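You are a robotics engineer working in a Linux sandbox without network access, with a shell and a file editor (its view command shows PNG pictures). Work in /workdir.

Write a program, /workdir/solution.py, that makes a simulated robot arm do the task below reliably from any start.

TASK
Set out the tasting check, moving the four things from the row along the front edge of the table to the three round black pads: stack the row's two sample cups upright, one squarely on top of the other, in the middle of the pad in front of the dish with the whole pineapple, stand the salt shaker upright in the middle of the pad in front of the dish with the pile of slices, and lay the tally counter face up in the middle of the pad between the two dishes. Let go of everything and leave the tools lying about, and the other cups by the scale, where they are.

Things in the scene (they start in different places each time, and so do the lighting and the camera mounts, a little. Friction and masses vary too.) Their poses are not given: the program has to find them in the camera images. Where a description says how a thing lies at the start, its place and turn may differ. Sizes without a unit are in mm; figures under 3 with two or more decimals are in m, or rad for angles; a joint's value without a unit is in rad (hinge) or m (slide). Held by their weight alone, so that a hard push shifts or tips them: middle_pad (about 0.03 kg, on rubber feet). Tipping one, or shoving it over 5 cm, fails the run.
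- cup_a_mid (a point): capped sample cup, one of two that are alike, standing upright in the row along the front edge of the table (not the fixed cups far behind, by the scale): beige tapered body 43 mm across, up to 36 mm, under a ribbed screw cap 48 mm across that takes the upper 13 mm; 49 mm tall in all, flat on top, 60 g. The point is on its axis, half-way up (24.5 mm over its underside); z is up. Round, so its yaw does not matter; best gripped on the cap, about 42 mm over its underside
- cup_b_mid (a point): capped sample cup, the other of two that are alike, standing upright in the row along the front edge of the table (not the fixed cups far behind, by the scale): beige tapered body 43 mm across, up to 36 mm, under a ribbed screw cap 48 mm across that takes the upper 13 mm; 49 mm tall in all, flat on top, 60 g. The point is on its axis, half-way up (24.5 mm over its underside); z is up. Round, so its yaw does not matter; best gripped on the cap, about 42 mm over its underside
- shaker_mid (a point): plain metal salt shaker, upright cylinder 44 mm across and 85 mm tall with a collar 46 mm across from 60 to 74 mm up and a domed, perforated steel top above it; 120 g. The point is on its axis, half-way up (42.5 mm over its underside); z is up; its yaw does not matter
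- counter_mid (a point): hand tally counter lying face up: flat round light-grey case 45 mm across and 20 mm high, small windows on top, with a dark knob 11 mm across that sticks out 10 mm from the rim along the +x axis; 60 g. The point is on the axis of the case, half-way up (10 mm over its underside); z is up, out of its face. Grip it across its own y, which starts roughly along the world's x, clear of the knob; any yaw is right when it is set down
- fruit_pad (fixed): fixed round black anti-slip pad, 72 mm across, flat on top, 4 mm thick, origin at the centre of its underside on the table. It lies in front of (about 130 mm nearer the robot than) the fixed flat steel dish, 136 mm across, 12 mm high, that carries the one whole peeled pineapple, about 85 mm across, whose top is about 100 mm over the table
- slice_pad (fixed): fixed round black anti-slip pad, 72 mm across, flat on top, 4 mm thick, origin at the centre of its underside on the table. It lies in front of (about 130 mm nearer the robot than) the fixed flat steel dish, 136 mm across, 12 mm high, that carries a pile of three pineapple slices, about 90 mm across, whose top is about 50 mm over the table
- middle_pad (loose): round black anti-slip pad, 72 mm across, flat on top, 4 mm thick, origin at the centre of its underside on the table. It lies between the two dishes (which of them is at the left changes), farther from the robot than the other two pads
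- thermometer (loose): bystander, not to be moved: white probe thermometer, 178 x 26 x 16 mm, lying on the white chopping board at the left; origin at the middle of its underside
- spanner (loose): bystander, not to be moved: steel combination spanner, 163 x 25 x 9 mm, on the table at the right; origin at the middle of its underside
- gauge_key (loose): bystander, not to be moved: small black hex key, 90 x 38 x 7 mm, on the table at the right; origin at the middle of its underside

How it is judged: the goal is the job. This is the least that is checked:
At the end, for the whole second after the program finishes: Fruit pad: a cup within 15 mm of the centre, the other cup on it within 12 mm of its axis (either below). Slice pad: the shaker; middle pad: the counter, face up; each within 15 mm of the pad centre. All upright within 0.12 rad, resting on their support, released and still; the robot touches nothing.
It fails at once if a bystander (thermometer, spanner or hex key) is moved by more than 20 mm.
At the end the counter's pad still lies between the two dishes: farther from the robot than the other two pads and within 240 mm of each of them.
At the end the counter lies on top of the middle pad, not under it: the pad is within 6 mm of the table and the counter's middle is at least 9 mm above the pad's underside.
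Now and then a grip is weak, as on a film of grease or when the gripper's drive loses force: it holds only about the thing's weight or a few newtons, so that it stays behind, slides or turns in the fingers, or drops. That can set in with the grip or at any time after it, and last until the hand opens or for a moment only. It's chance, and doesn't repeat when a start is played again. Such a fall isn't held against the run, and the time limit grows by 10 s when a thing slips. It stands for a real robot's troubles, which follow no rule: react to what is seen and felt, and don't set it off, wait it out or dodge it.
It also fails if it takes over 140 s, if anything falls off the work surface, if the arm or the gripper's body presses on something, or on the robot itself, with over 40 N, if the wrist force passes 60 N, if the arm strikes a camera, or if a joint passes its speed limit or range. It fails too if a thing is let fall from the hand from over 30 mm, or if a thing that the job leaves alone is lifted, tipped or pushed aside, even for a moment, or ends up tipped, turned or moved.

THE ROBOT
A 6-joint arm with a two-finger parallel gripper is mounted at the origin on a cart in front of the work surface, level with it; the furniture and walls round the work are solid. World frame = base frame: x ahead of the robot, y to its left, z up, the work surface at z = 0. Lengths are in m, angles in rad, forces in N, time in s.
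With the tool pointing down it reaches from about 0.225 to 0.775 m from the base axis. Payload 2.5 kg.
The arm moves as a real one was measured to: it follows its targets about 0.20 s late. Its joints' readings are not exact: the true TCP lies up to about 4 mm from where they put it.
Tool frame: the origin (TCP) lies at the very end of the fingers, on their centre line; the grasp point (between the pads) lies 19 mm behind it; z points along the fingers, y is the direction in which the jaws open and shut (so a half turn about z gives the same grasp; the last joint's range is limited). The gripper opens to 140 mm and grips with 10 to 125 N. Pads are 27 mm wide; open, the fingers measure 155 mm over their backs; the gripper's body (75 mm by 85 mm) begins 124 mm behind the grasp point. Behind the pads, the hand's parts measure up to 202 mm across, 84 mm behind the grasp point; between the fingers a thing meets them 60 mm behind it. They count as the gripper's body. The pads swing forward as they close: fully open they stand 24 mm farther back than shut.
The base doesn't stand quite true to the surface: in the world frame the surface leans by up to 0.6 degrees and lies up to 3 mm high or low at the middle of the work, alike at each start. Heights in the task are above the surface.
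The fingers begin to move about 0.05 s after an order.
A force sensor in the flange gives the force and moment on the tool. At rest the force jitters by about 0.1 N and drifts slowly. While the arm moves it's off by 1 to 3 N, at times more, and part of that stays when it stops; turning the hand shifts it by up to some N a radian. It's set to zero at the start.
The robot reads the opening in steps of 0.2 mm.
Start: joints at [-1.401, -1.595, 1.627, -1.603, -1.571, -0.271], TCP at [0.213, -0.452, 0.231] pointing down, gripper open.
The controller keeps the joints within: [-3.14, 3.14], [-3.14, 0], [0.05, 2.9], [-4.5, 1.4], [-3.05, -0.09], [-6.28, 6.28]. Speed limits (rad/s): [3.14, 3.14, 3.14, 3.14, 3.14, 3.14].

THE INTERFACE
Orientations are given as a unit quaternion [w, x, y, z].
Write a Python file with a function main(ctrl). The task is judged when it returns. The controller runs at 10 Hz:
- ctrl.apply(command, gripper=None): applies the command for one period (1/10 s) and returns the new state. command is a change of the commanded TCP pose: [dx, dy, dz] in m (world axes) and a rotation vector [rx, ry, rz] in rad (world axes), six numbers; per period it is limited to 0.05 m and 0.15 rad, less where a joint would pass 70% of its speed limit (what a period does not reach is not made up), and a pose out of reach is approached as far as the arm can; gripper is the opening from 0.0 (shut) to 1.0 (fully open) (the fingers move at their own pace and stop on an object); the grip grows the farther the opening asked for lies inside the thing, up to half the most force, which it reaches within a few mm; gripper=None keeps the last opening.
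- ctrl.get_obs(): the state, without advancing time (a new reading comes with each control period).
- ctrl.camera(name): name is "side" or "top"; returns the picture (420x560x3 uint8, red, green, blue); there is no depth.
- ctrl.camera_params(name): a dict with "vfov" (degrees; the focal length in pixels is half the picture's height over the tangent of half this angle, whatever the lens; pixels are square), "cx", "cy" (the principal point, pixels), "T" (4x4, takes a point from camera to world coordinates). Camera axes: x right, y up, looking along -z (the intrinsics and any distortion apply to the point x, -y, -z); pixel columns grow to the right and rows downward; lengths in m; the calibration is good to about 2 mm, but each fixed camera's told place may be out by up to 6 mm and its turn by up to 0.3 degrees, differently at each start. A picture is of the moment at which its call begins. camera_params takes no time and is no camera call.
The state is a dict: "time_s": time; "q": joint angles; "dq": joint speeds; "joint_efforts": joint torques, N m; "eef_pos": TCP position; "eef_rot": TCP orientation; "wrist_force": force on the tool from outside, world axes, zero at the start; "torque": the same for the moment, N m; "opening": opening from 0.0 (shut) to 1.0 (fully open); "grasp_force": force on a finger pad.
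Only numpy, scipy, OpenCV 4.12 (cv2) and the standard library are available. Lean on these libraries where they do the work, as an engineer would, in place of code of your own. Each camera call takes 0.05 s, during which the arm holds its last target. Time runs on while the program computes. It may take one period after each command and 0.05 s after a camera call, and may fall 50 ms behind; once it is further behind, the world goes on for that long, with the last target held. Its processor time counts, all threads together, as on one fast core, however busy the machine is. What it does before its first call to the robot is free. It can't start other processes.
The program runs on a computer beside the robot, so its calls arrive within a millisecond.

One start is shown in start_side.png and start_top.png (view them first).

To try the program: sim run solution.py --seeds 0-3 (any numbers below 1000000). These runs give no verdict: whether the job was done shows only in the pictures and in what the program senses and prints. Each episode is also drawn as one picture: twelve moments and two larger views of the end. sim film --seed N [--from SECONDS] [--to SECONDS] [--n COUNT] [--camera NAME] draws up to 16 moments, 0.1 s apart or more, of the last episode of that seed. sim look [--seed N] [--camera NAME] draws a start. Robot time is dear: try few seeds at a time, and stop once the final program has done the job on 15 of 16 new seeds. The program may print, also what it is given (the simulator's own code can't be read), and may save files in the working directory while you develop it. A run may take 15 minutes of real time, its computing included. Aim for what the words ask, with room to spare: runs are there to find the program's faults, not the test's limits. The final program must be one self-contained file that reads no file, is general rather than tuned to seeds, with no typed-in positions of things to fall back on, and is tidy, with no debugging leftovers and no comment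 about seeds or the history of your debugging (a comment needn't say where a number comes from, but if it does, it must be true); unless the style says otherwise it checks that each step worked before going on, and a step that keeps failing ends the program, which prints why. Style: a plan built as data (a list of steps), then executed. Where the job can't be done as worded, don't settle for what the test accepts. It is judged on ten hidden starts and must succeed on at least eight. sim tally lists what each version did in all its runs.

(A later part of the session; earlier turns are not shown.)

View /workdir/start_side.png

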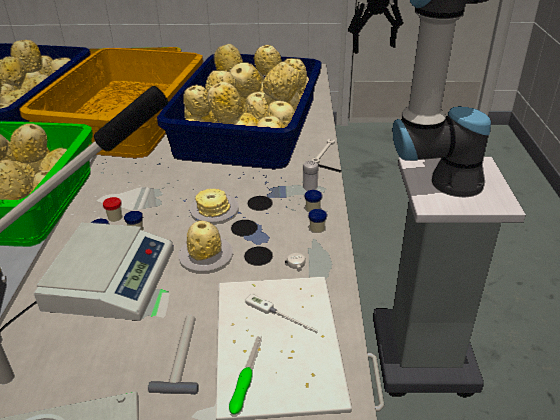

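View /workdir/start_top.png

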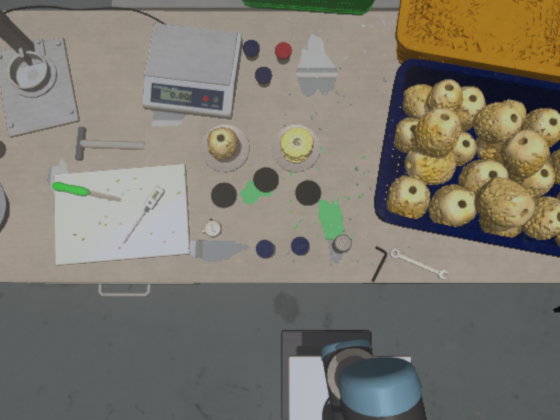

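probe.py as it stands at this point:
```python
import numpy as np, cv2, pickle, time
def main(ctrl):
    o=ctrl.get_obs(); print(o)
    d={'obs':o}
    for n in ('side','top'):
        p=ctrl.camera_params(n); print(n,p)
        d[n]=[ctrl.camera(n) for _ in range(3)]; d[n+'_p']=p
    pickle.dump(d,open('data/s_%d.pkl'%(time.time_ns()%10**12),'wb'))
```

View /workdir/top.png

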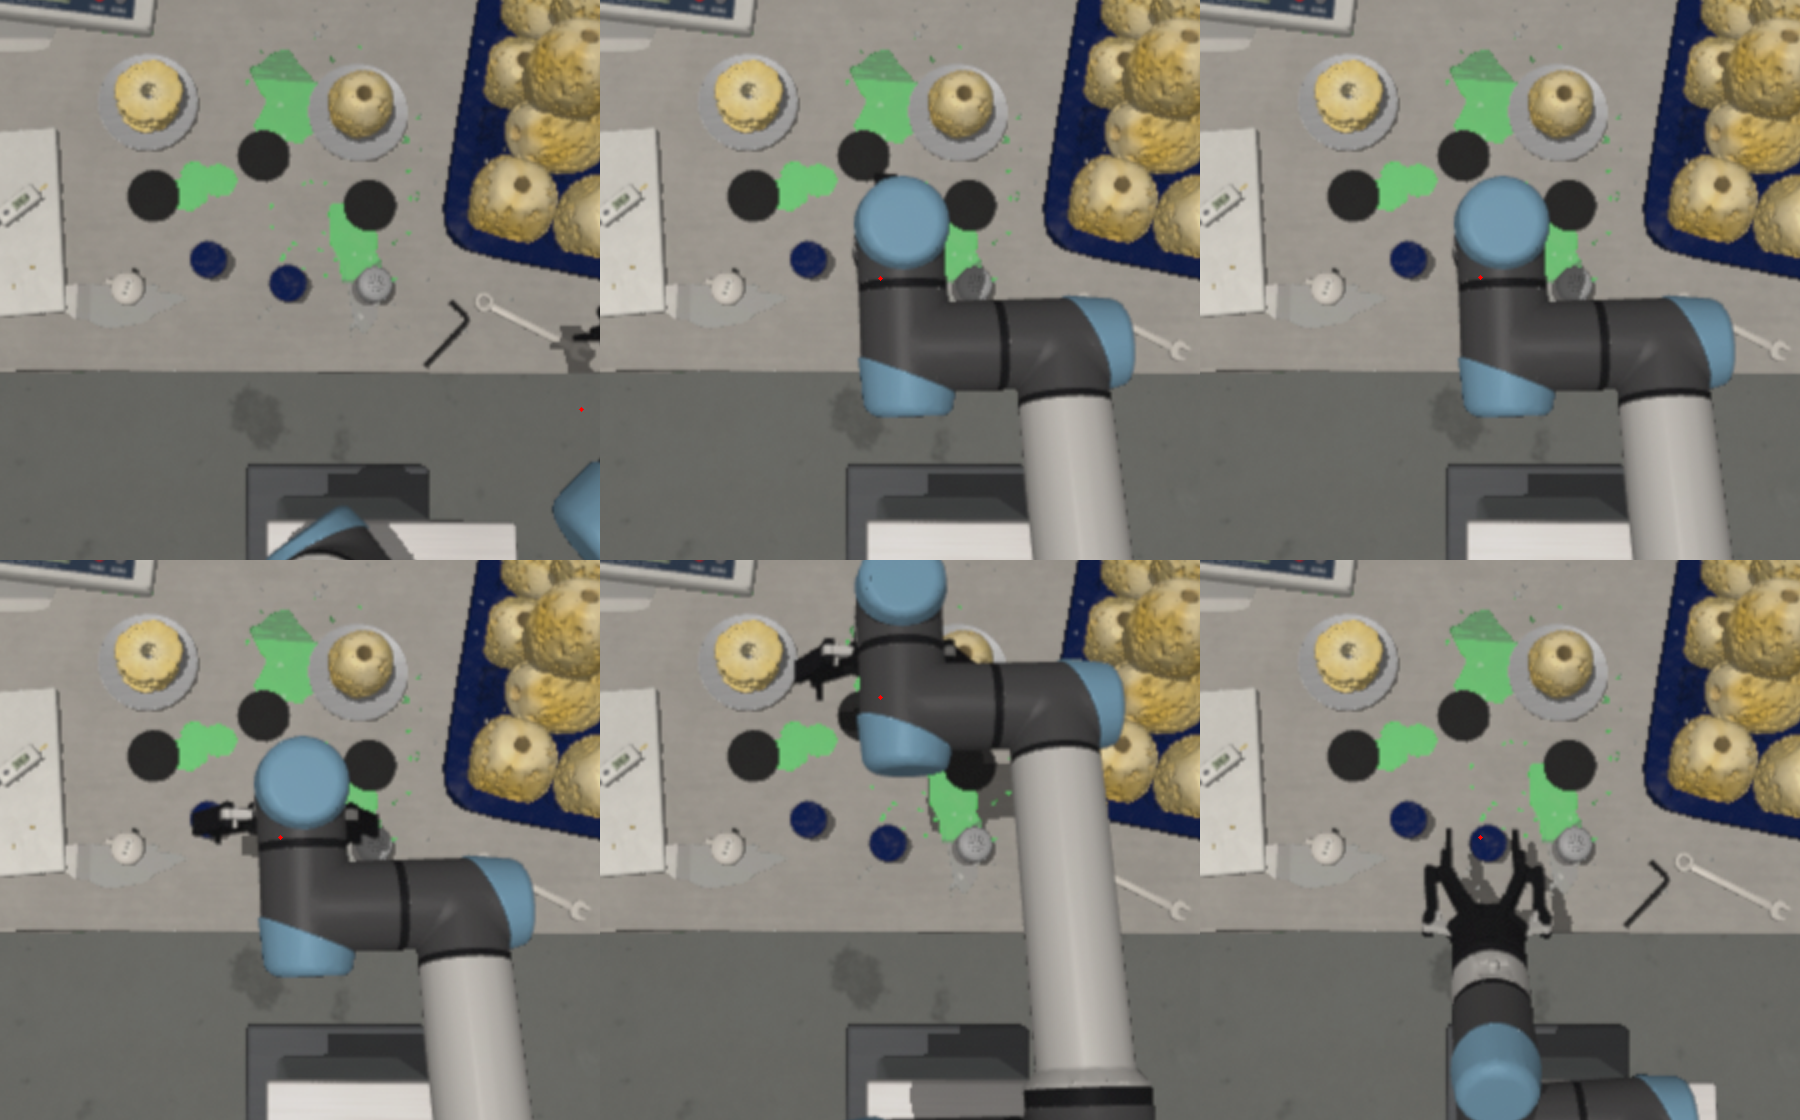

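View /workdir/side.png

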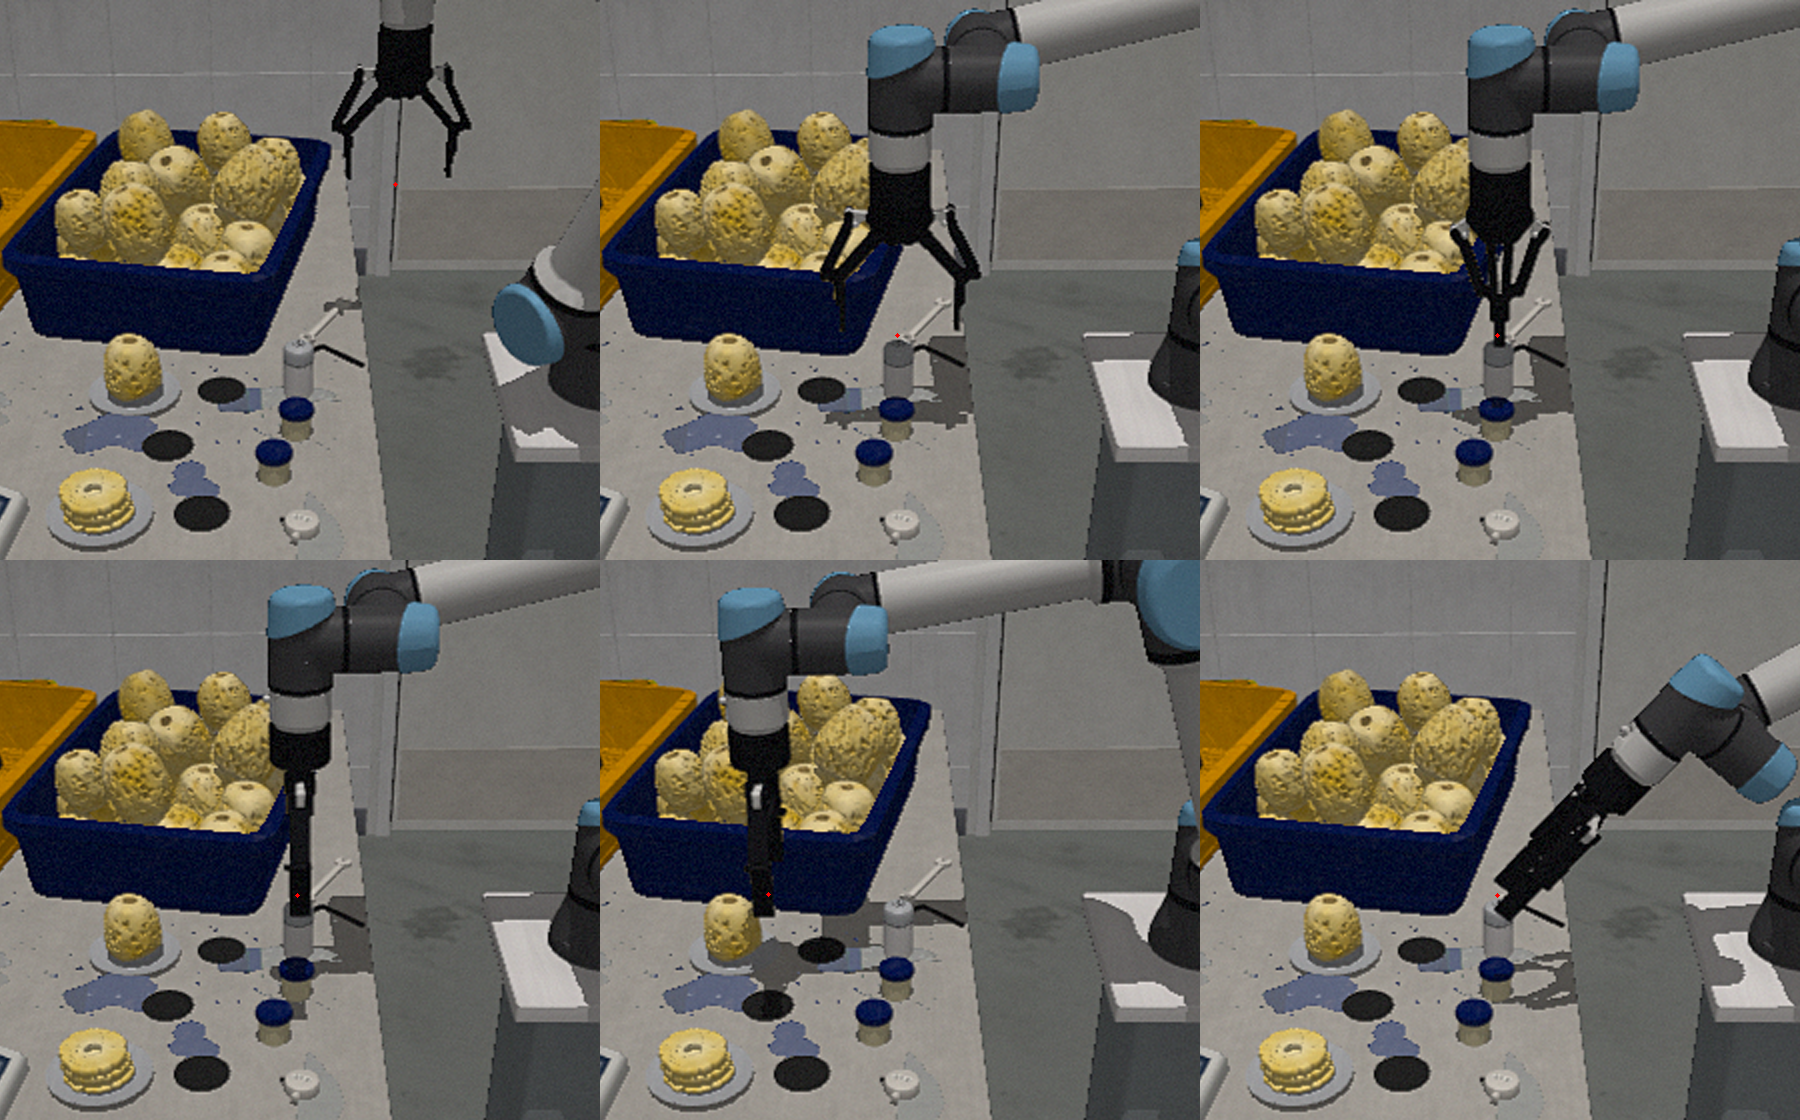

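```bash
cd /workdir; python3 - <<'E'
import pickle,cv2,numpy as np
co=[(190,432),(183,456),(232,482),(172,398),(171,460),(223,408),(417,408),(425,434)]
sh=[(562,426),(257,318),(254,372),(444,391),(392,394),(412,440),(152,404),(153,406)]
rows=[[],[]]
for s in range(8):
    d=pickle.load(open(f'data/start{s}.pkl','rb'))
    for r,L in zip(rows,(co,sh)):
        u,v=160+L[s][0]//3,100+L[s][1]//3
        r.append(cv2.resize(d['top'][0][v-18:v+18,u-18:u+18],None,fx=10,fy=10,interpolation=cv2.INTER_CUBIC))
cv2.imwrite('z.png',np.vstack([np.hstack(r[k:k+4]) for r in rows for k in (0,4)])[...,::-1])
L,P=pickle.load(open('data/p2.pkl','rb'))
cv2.imwrite('z2.png',np.hstack([cv2.resize(L[6]['top'][220:310,250:360],None,fx=7,fy=7,interpolation=cv2.INTER_CUBIC),cv2.resize(L[3]['side'][95:185,270:350],None,fx=7,fy=7,interpolation=cv2.INTER_CUBIC)])[...,::-1])
E
```

View /workdir/z.png

View /workdir/z2.png

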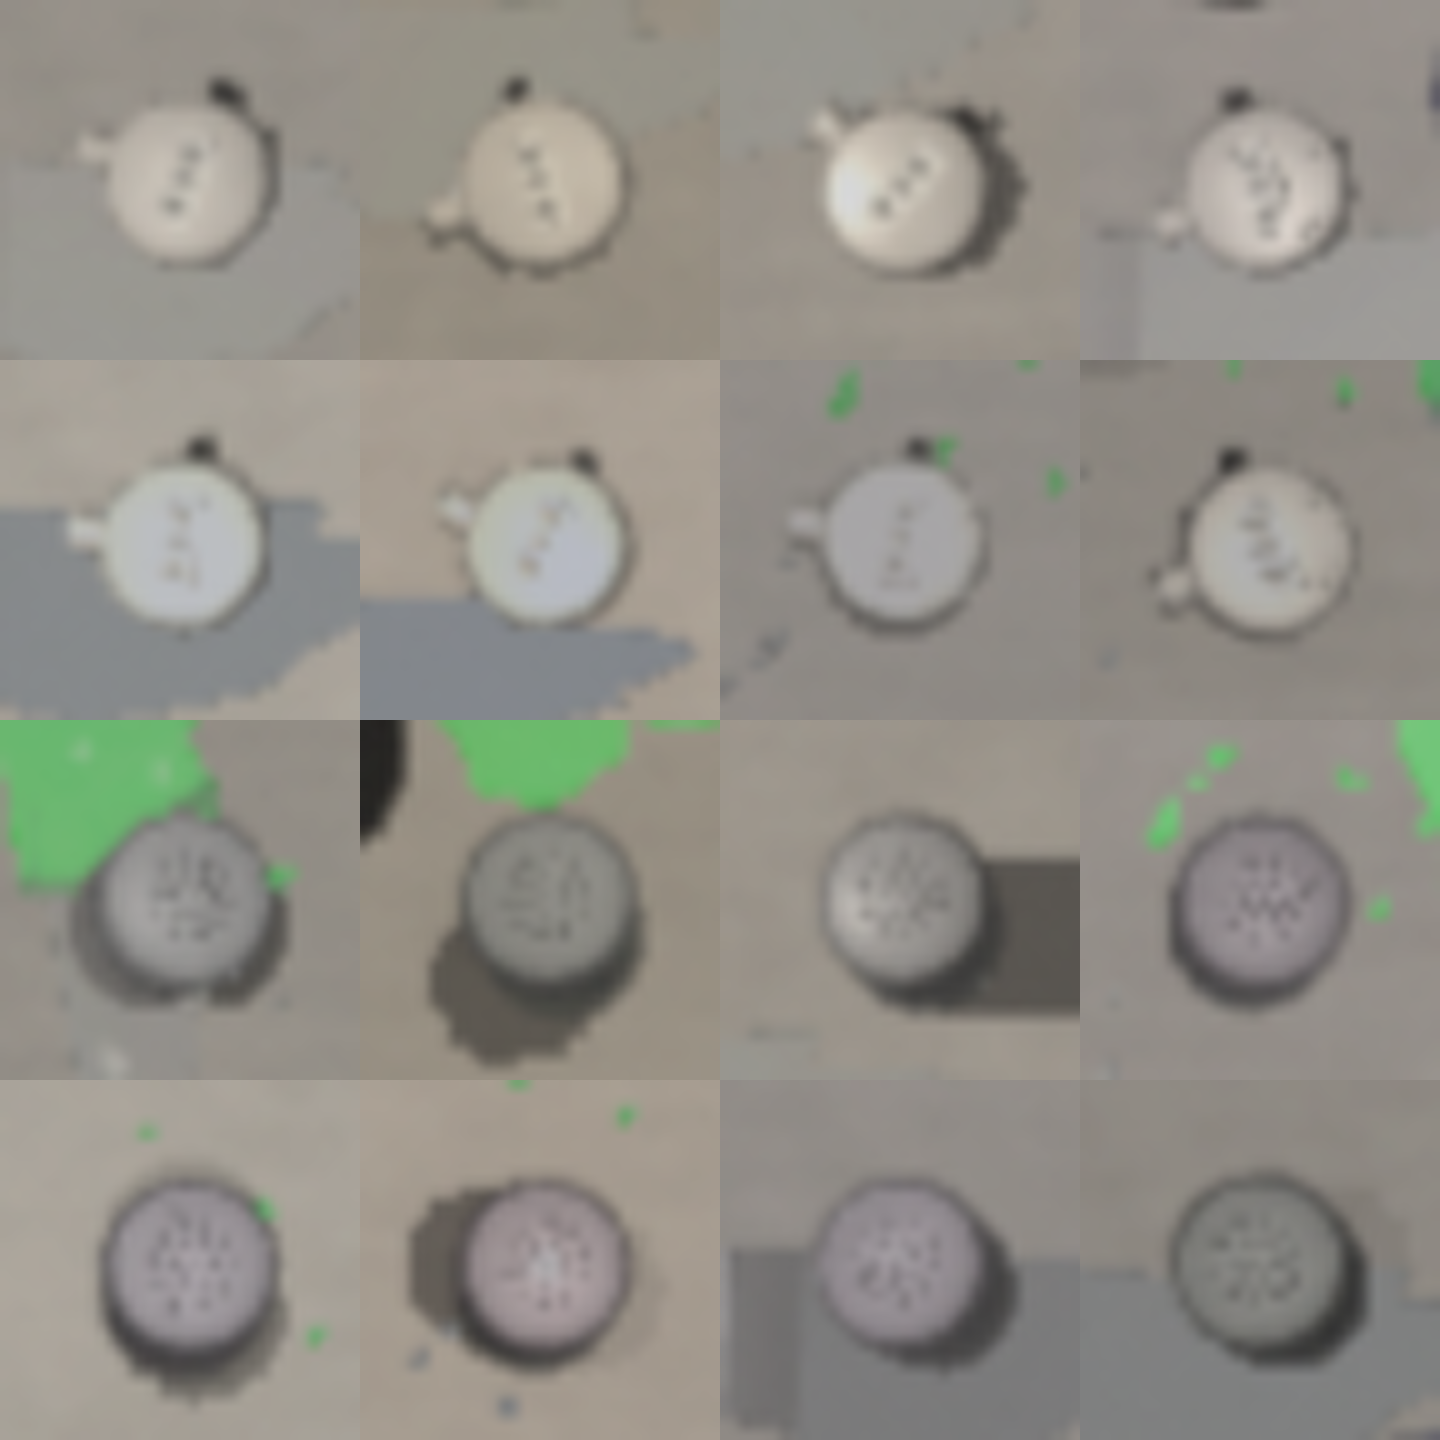

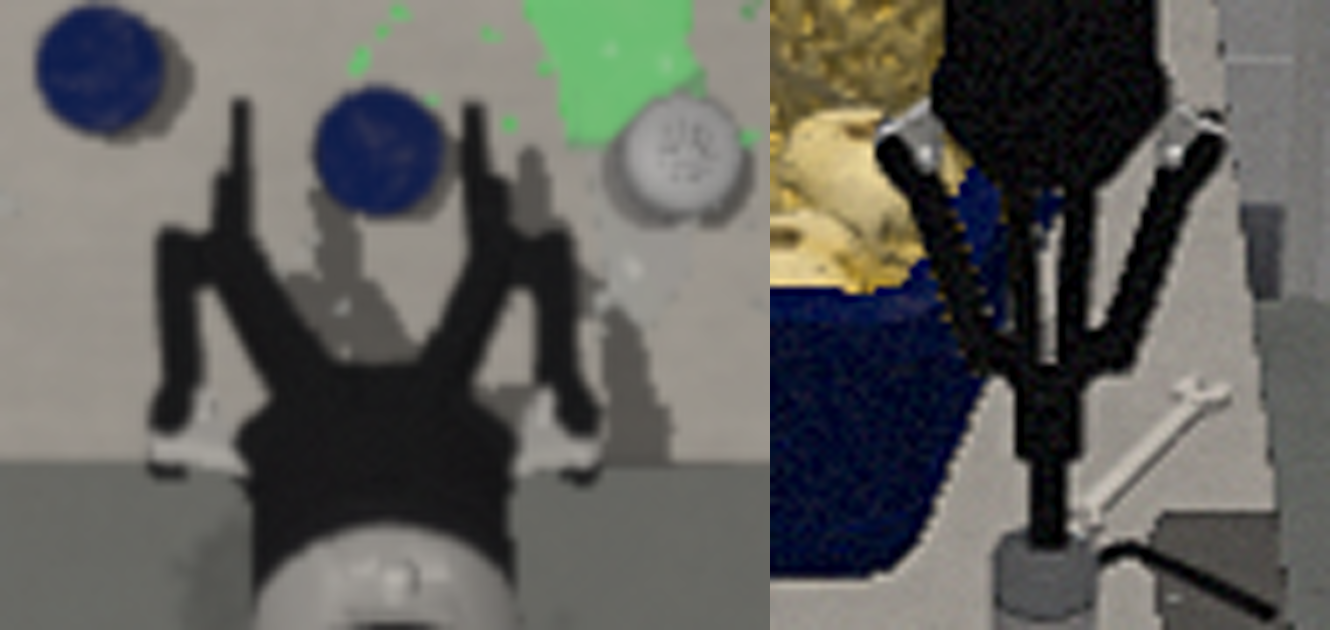

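```bash
cd /workdir; for s in $(seq 8 23); do sim run probe.py --seeds $s >/dev/null; mv data/s_*.pkl data/start$s.pkl; done
cat > probe3.py <<'E'
import numpy as np, cv2, pickle
from scipy.spatial.transform import Rotation as R
def rot(o): w,x,y,z=o['eef_rot']; return R.from_quat([x,y,z,w])
def down(yaw):
    a=np.array([np.cos(yaw),np.sin(yaw),0]); z=np.array([0,0,-1.]); return R.from_matrix(np.c_[np.cross(a,z),a,z])
def main(ctrl):
    o=ctrl.get_obs(); st={'p':o['eef_pos'].copy(),'r':rot(o)}
    def go(p,r,g=None,v=.3):
        p=np.array(p); d=p-st['p']; rv=(r*st['r'].inv()).as_rotvec()
        n=int(max(np.linalg.norm(d)/v,np.linalg.norm(rv)/1.0,.3)*15)+1
        s=np.linspace(0,1,n+1); s=3*s*s-2*s**3
        for k in np.diff(s): o=ctrl.apply(np.r_[d*k,rv*k],g)
        st['p']=p;st['r']=r
        for i in range(5): o=ctrl.apply(np.zeros(6))
    def touch(v):
        f0=ctrl.get_obs()['wrist_force'][2]; out=[]
        while st['p'][2]>-.012:
            o=ctrl.apply([0,0,-v,0,0,0]); st['p'][2]-=v
            out.append((round(st['p'][2]*1e3,1),round(o['eef_pos'][2]*1e3,2),round(o['wrist_force'][2]-f0,1)))
            if o['wrist_force'][2]-f0>3:break
        d=o['eef_pos'][2]-st['p'][2]
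        for i in range(5):
            o=ctrl.apply([0,0,d,0,0,0]); st['p'][2]+=d; d=0
            out.append((round(st['p'][2]*1e3,1),round(o['eef_pos'][2]*1e3,2),round(o['wrist_force'][2]-f0,1)))
        print([tuple(map(float,a)) for a in out])
    go([.36,-.1,.22],down(np.pi),0.)
    for xy,v in(((.39,.10),.001),((.40,.30),.002),((.62,.12),.001)):
        go([*xy,.13],down(np.pi));go([*xy,.012],down(np.pi)); touch(v); go([*xy,.13],down(np.pi))
E
sim run probe3.py --seeds 0
```

```bash
cd /workdir; python3 - <<'E'
import pickle,cv2,numpy as np
d=pickle.load(open('data/start0.pkl','rb'))
def rect(n,z):
    p=d[n+'_p'];f=210/np.tan(np.radians(p['vfov'])/2)
    x,y=np.meshgrid(np.arange(.9,.3,-.001),np.arange(.5,-.4,-.001),indexing='ij')
    c=np.stack([x,y,0*x+z,0*x+1],-1)@np.linalg.inv(p['T']).T
    im=cv2.remap(d[n][0],(p['cx']+f*c[...,0]/-c[...,2]).astype('f4'),(p['cy']-f*c[...,1]/-c[...,2]).astype('f4'),cv2.INTER_CUBIC)
    im[::100]=255;im[:,::100]=255
    return im
cv2.imwrite('z.png',np.vstack([np.hstack([rect('top',z),rect('side',z)]) for z in(0,.15)])[...,::-1])
E
```

View /workdir/z.png

```text
seed 0: stopped at 11.55 s: the force at the wrist passed 60 N (11.55 s)
  peaks (forces smoothed over 0.04 s; joint_speed as a share of its limit): {'wrist_N': 63.53, 'joint_speed': 0.3}
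  printed:
    [(11.0, 12.04, 0.0), (10.0, 11.54, -0.1), (9.0, 10.75, 0.1), (8.0, 9.84, 0.1), (7.0, 8.85, -0.0), (6.0, 7.87, 0.3), (5.0, 6.85, 0.3), (4.0, 5.87, 0.1), (3.0, 4.86, 0.2), (2.0, 3.85, 0.0), (1.0, 3.45, 38.5), (3.5, 3.35, 57.0), (3.5, 3.5, 28.0), (3.5, 3.58, 13.8), (3.5, 3.61, 8.6), (3.5, 3.67, 6.8)]
seed 0 drawn, picture: /workdir/pics/film_27_0.png
1 run
```

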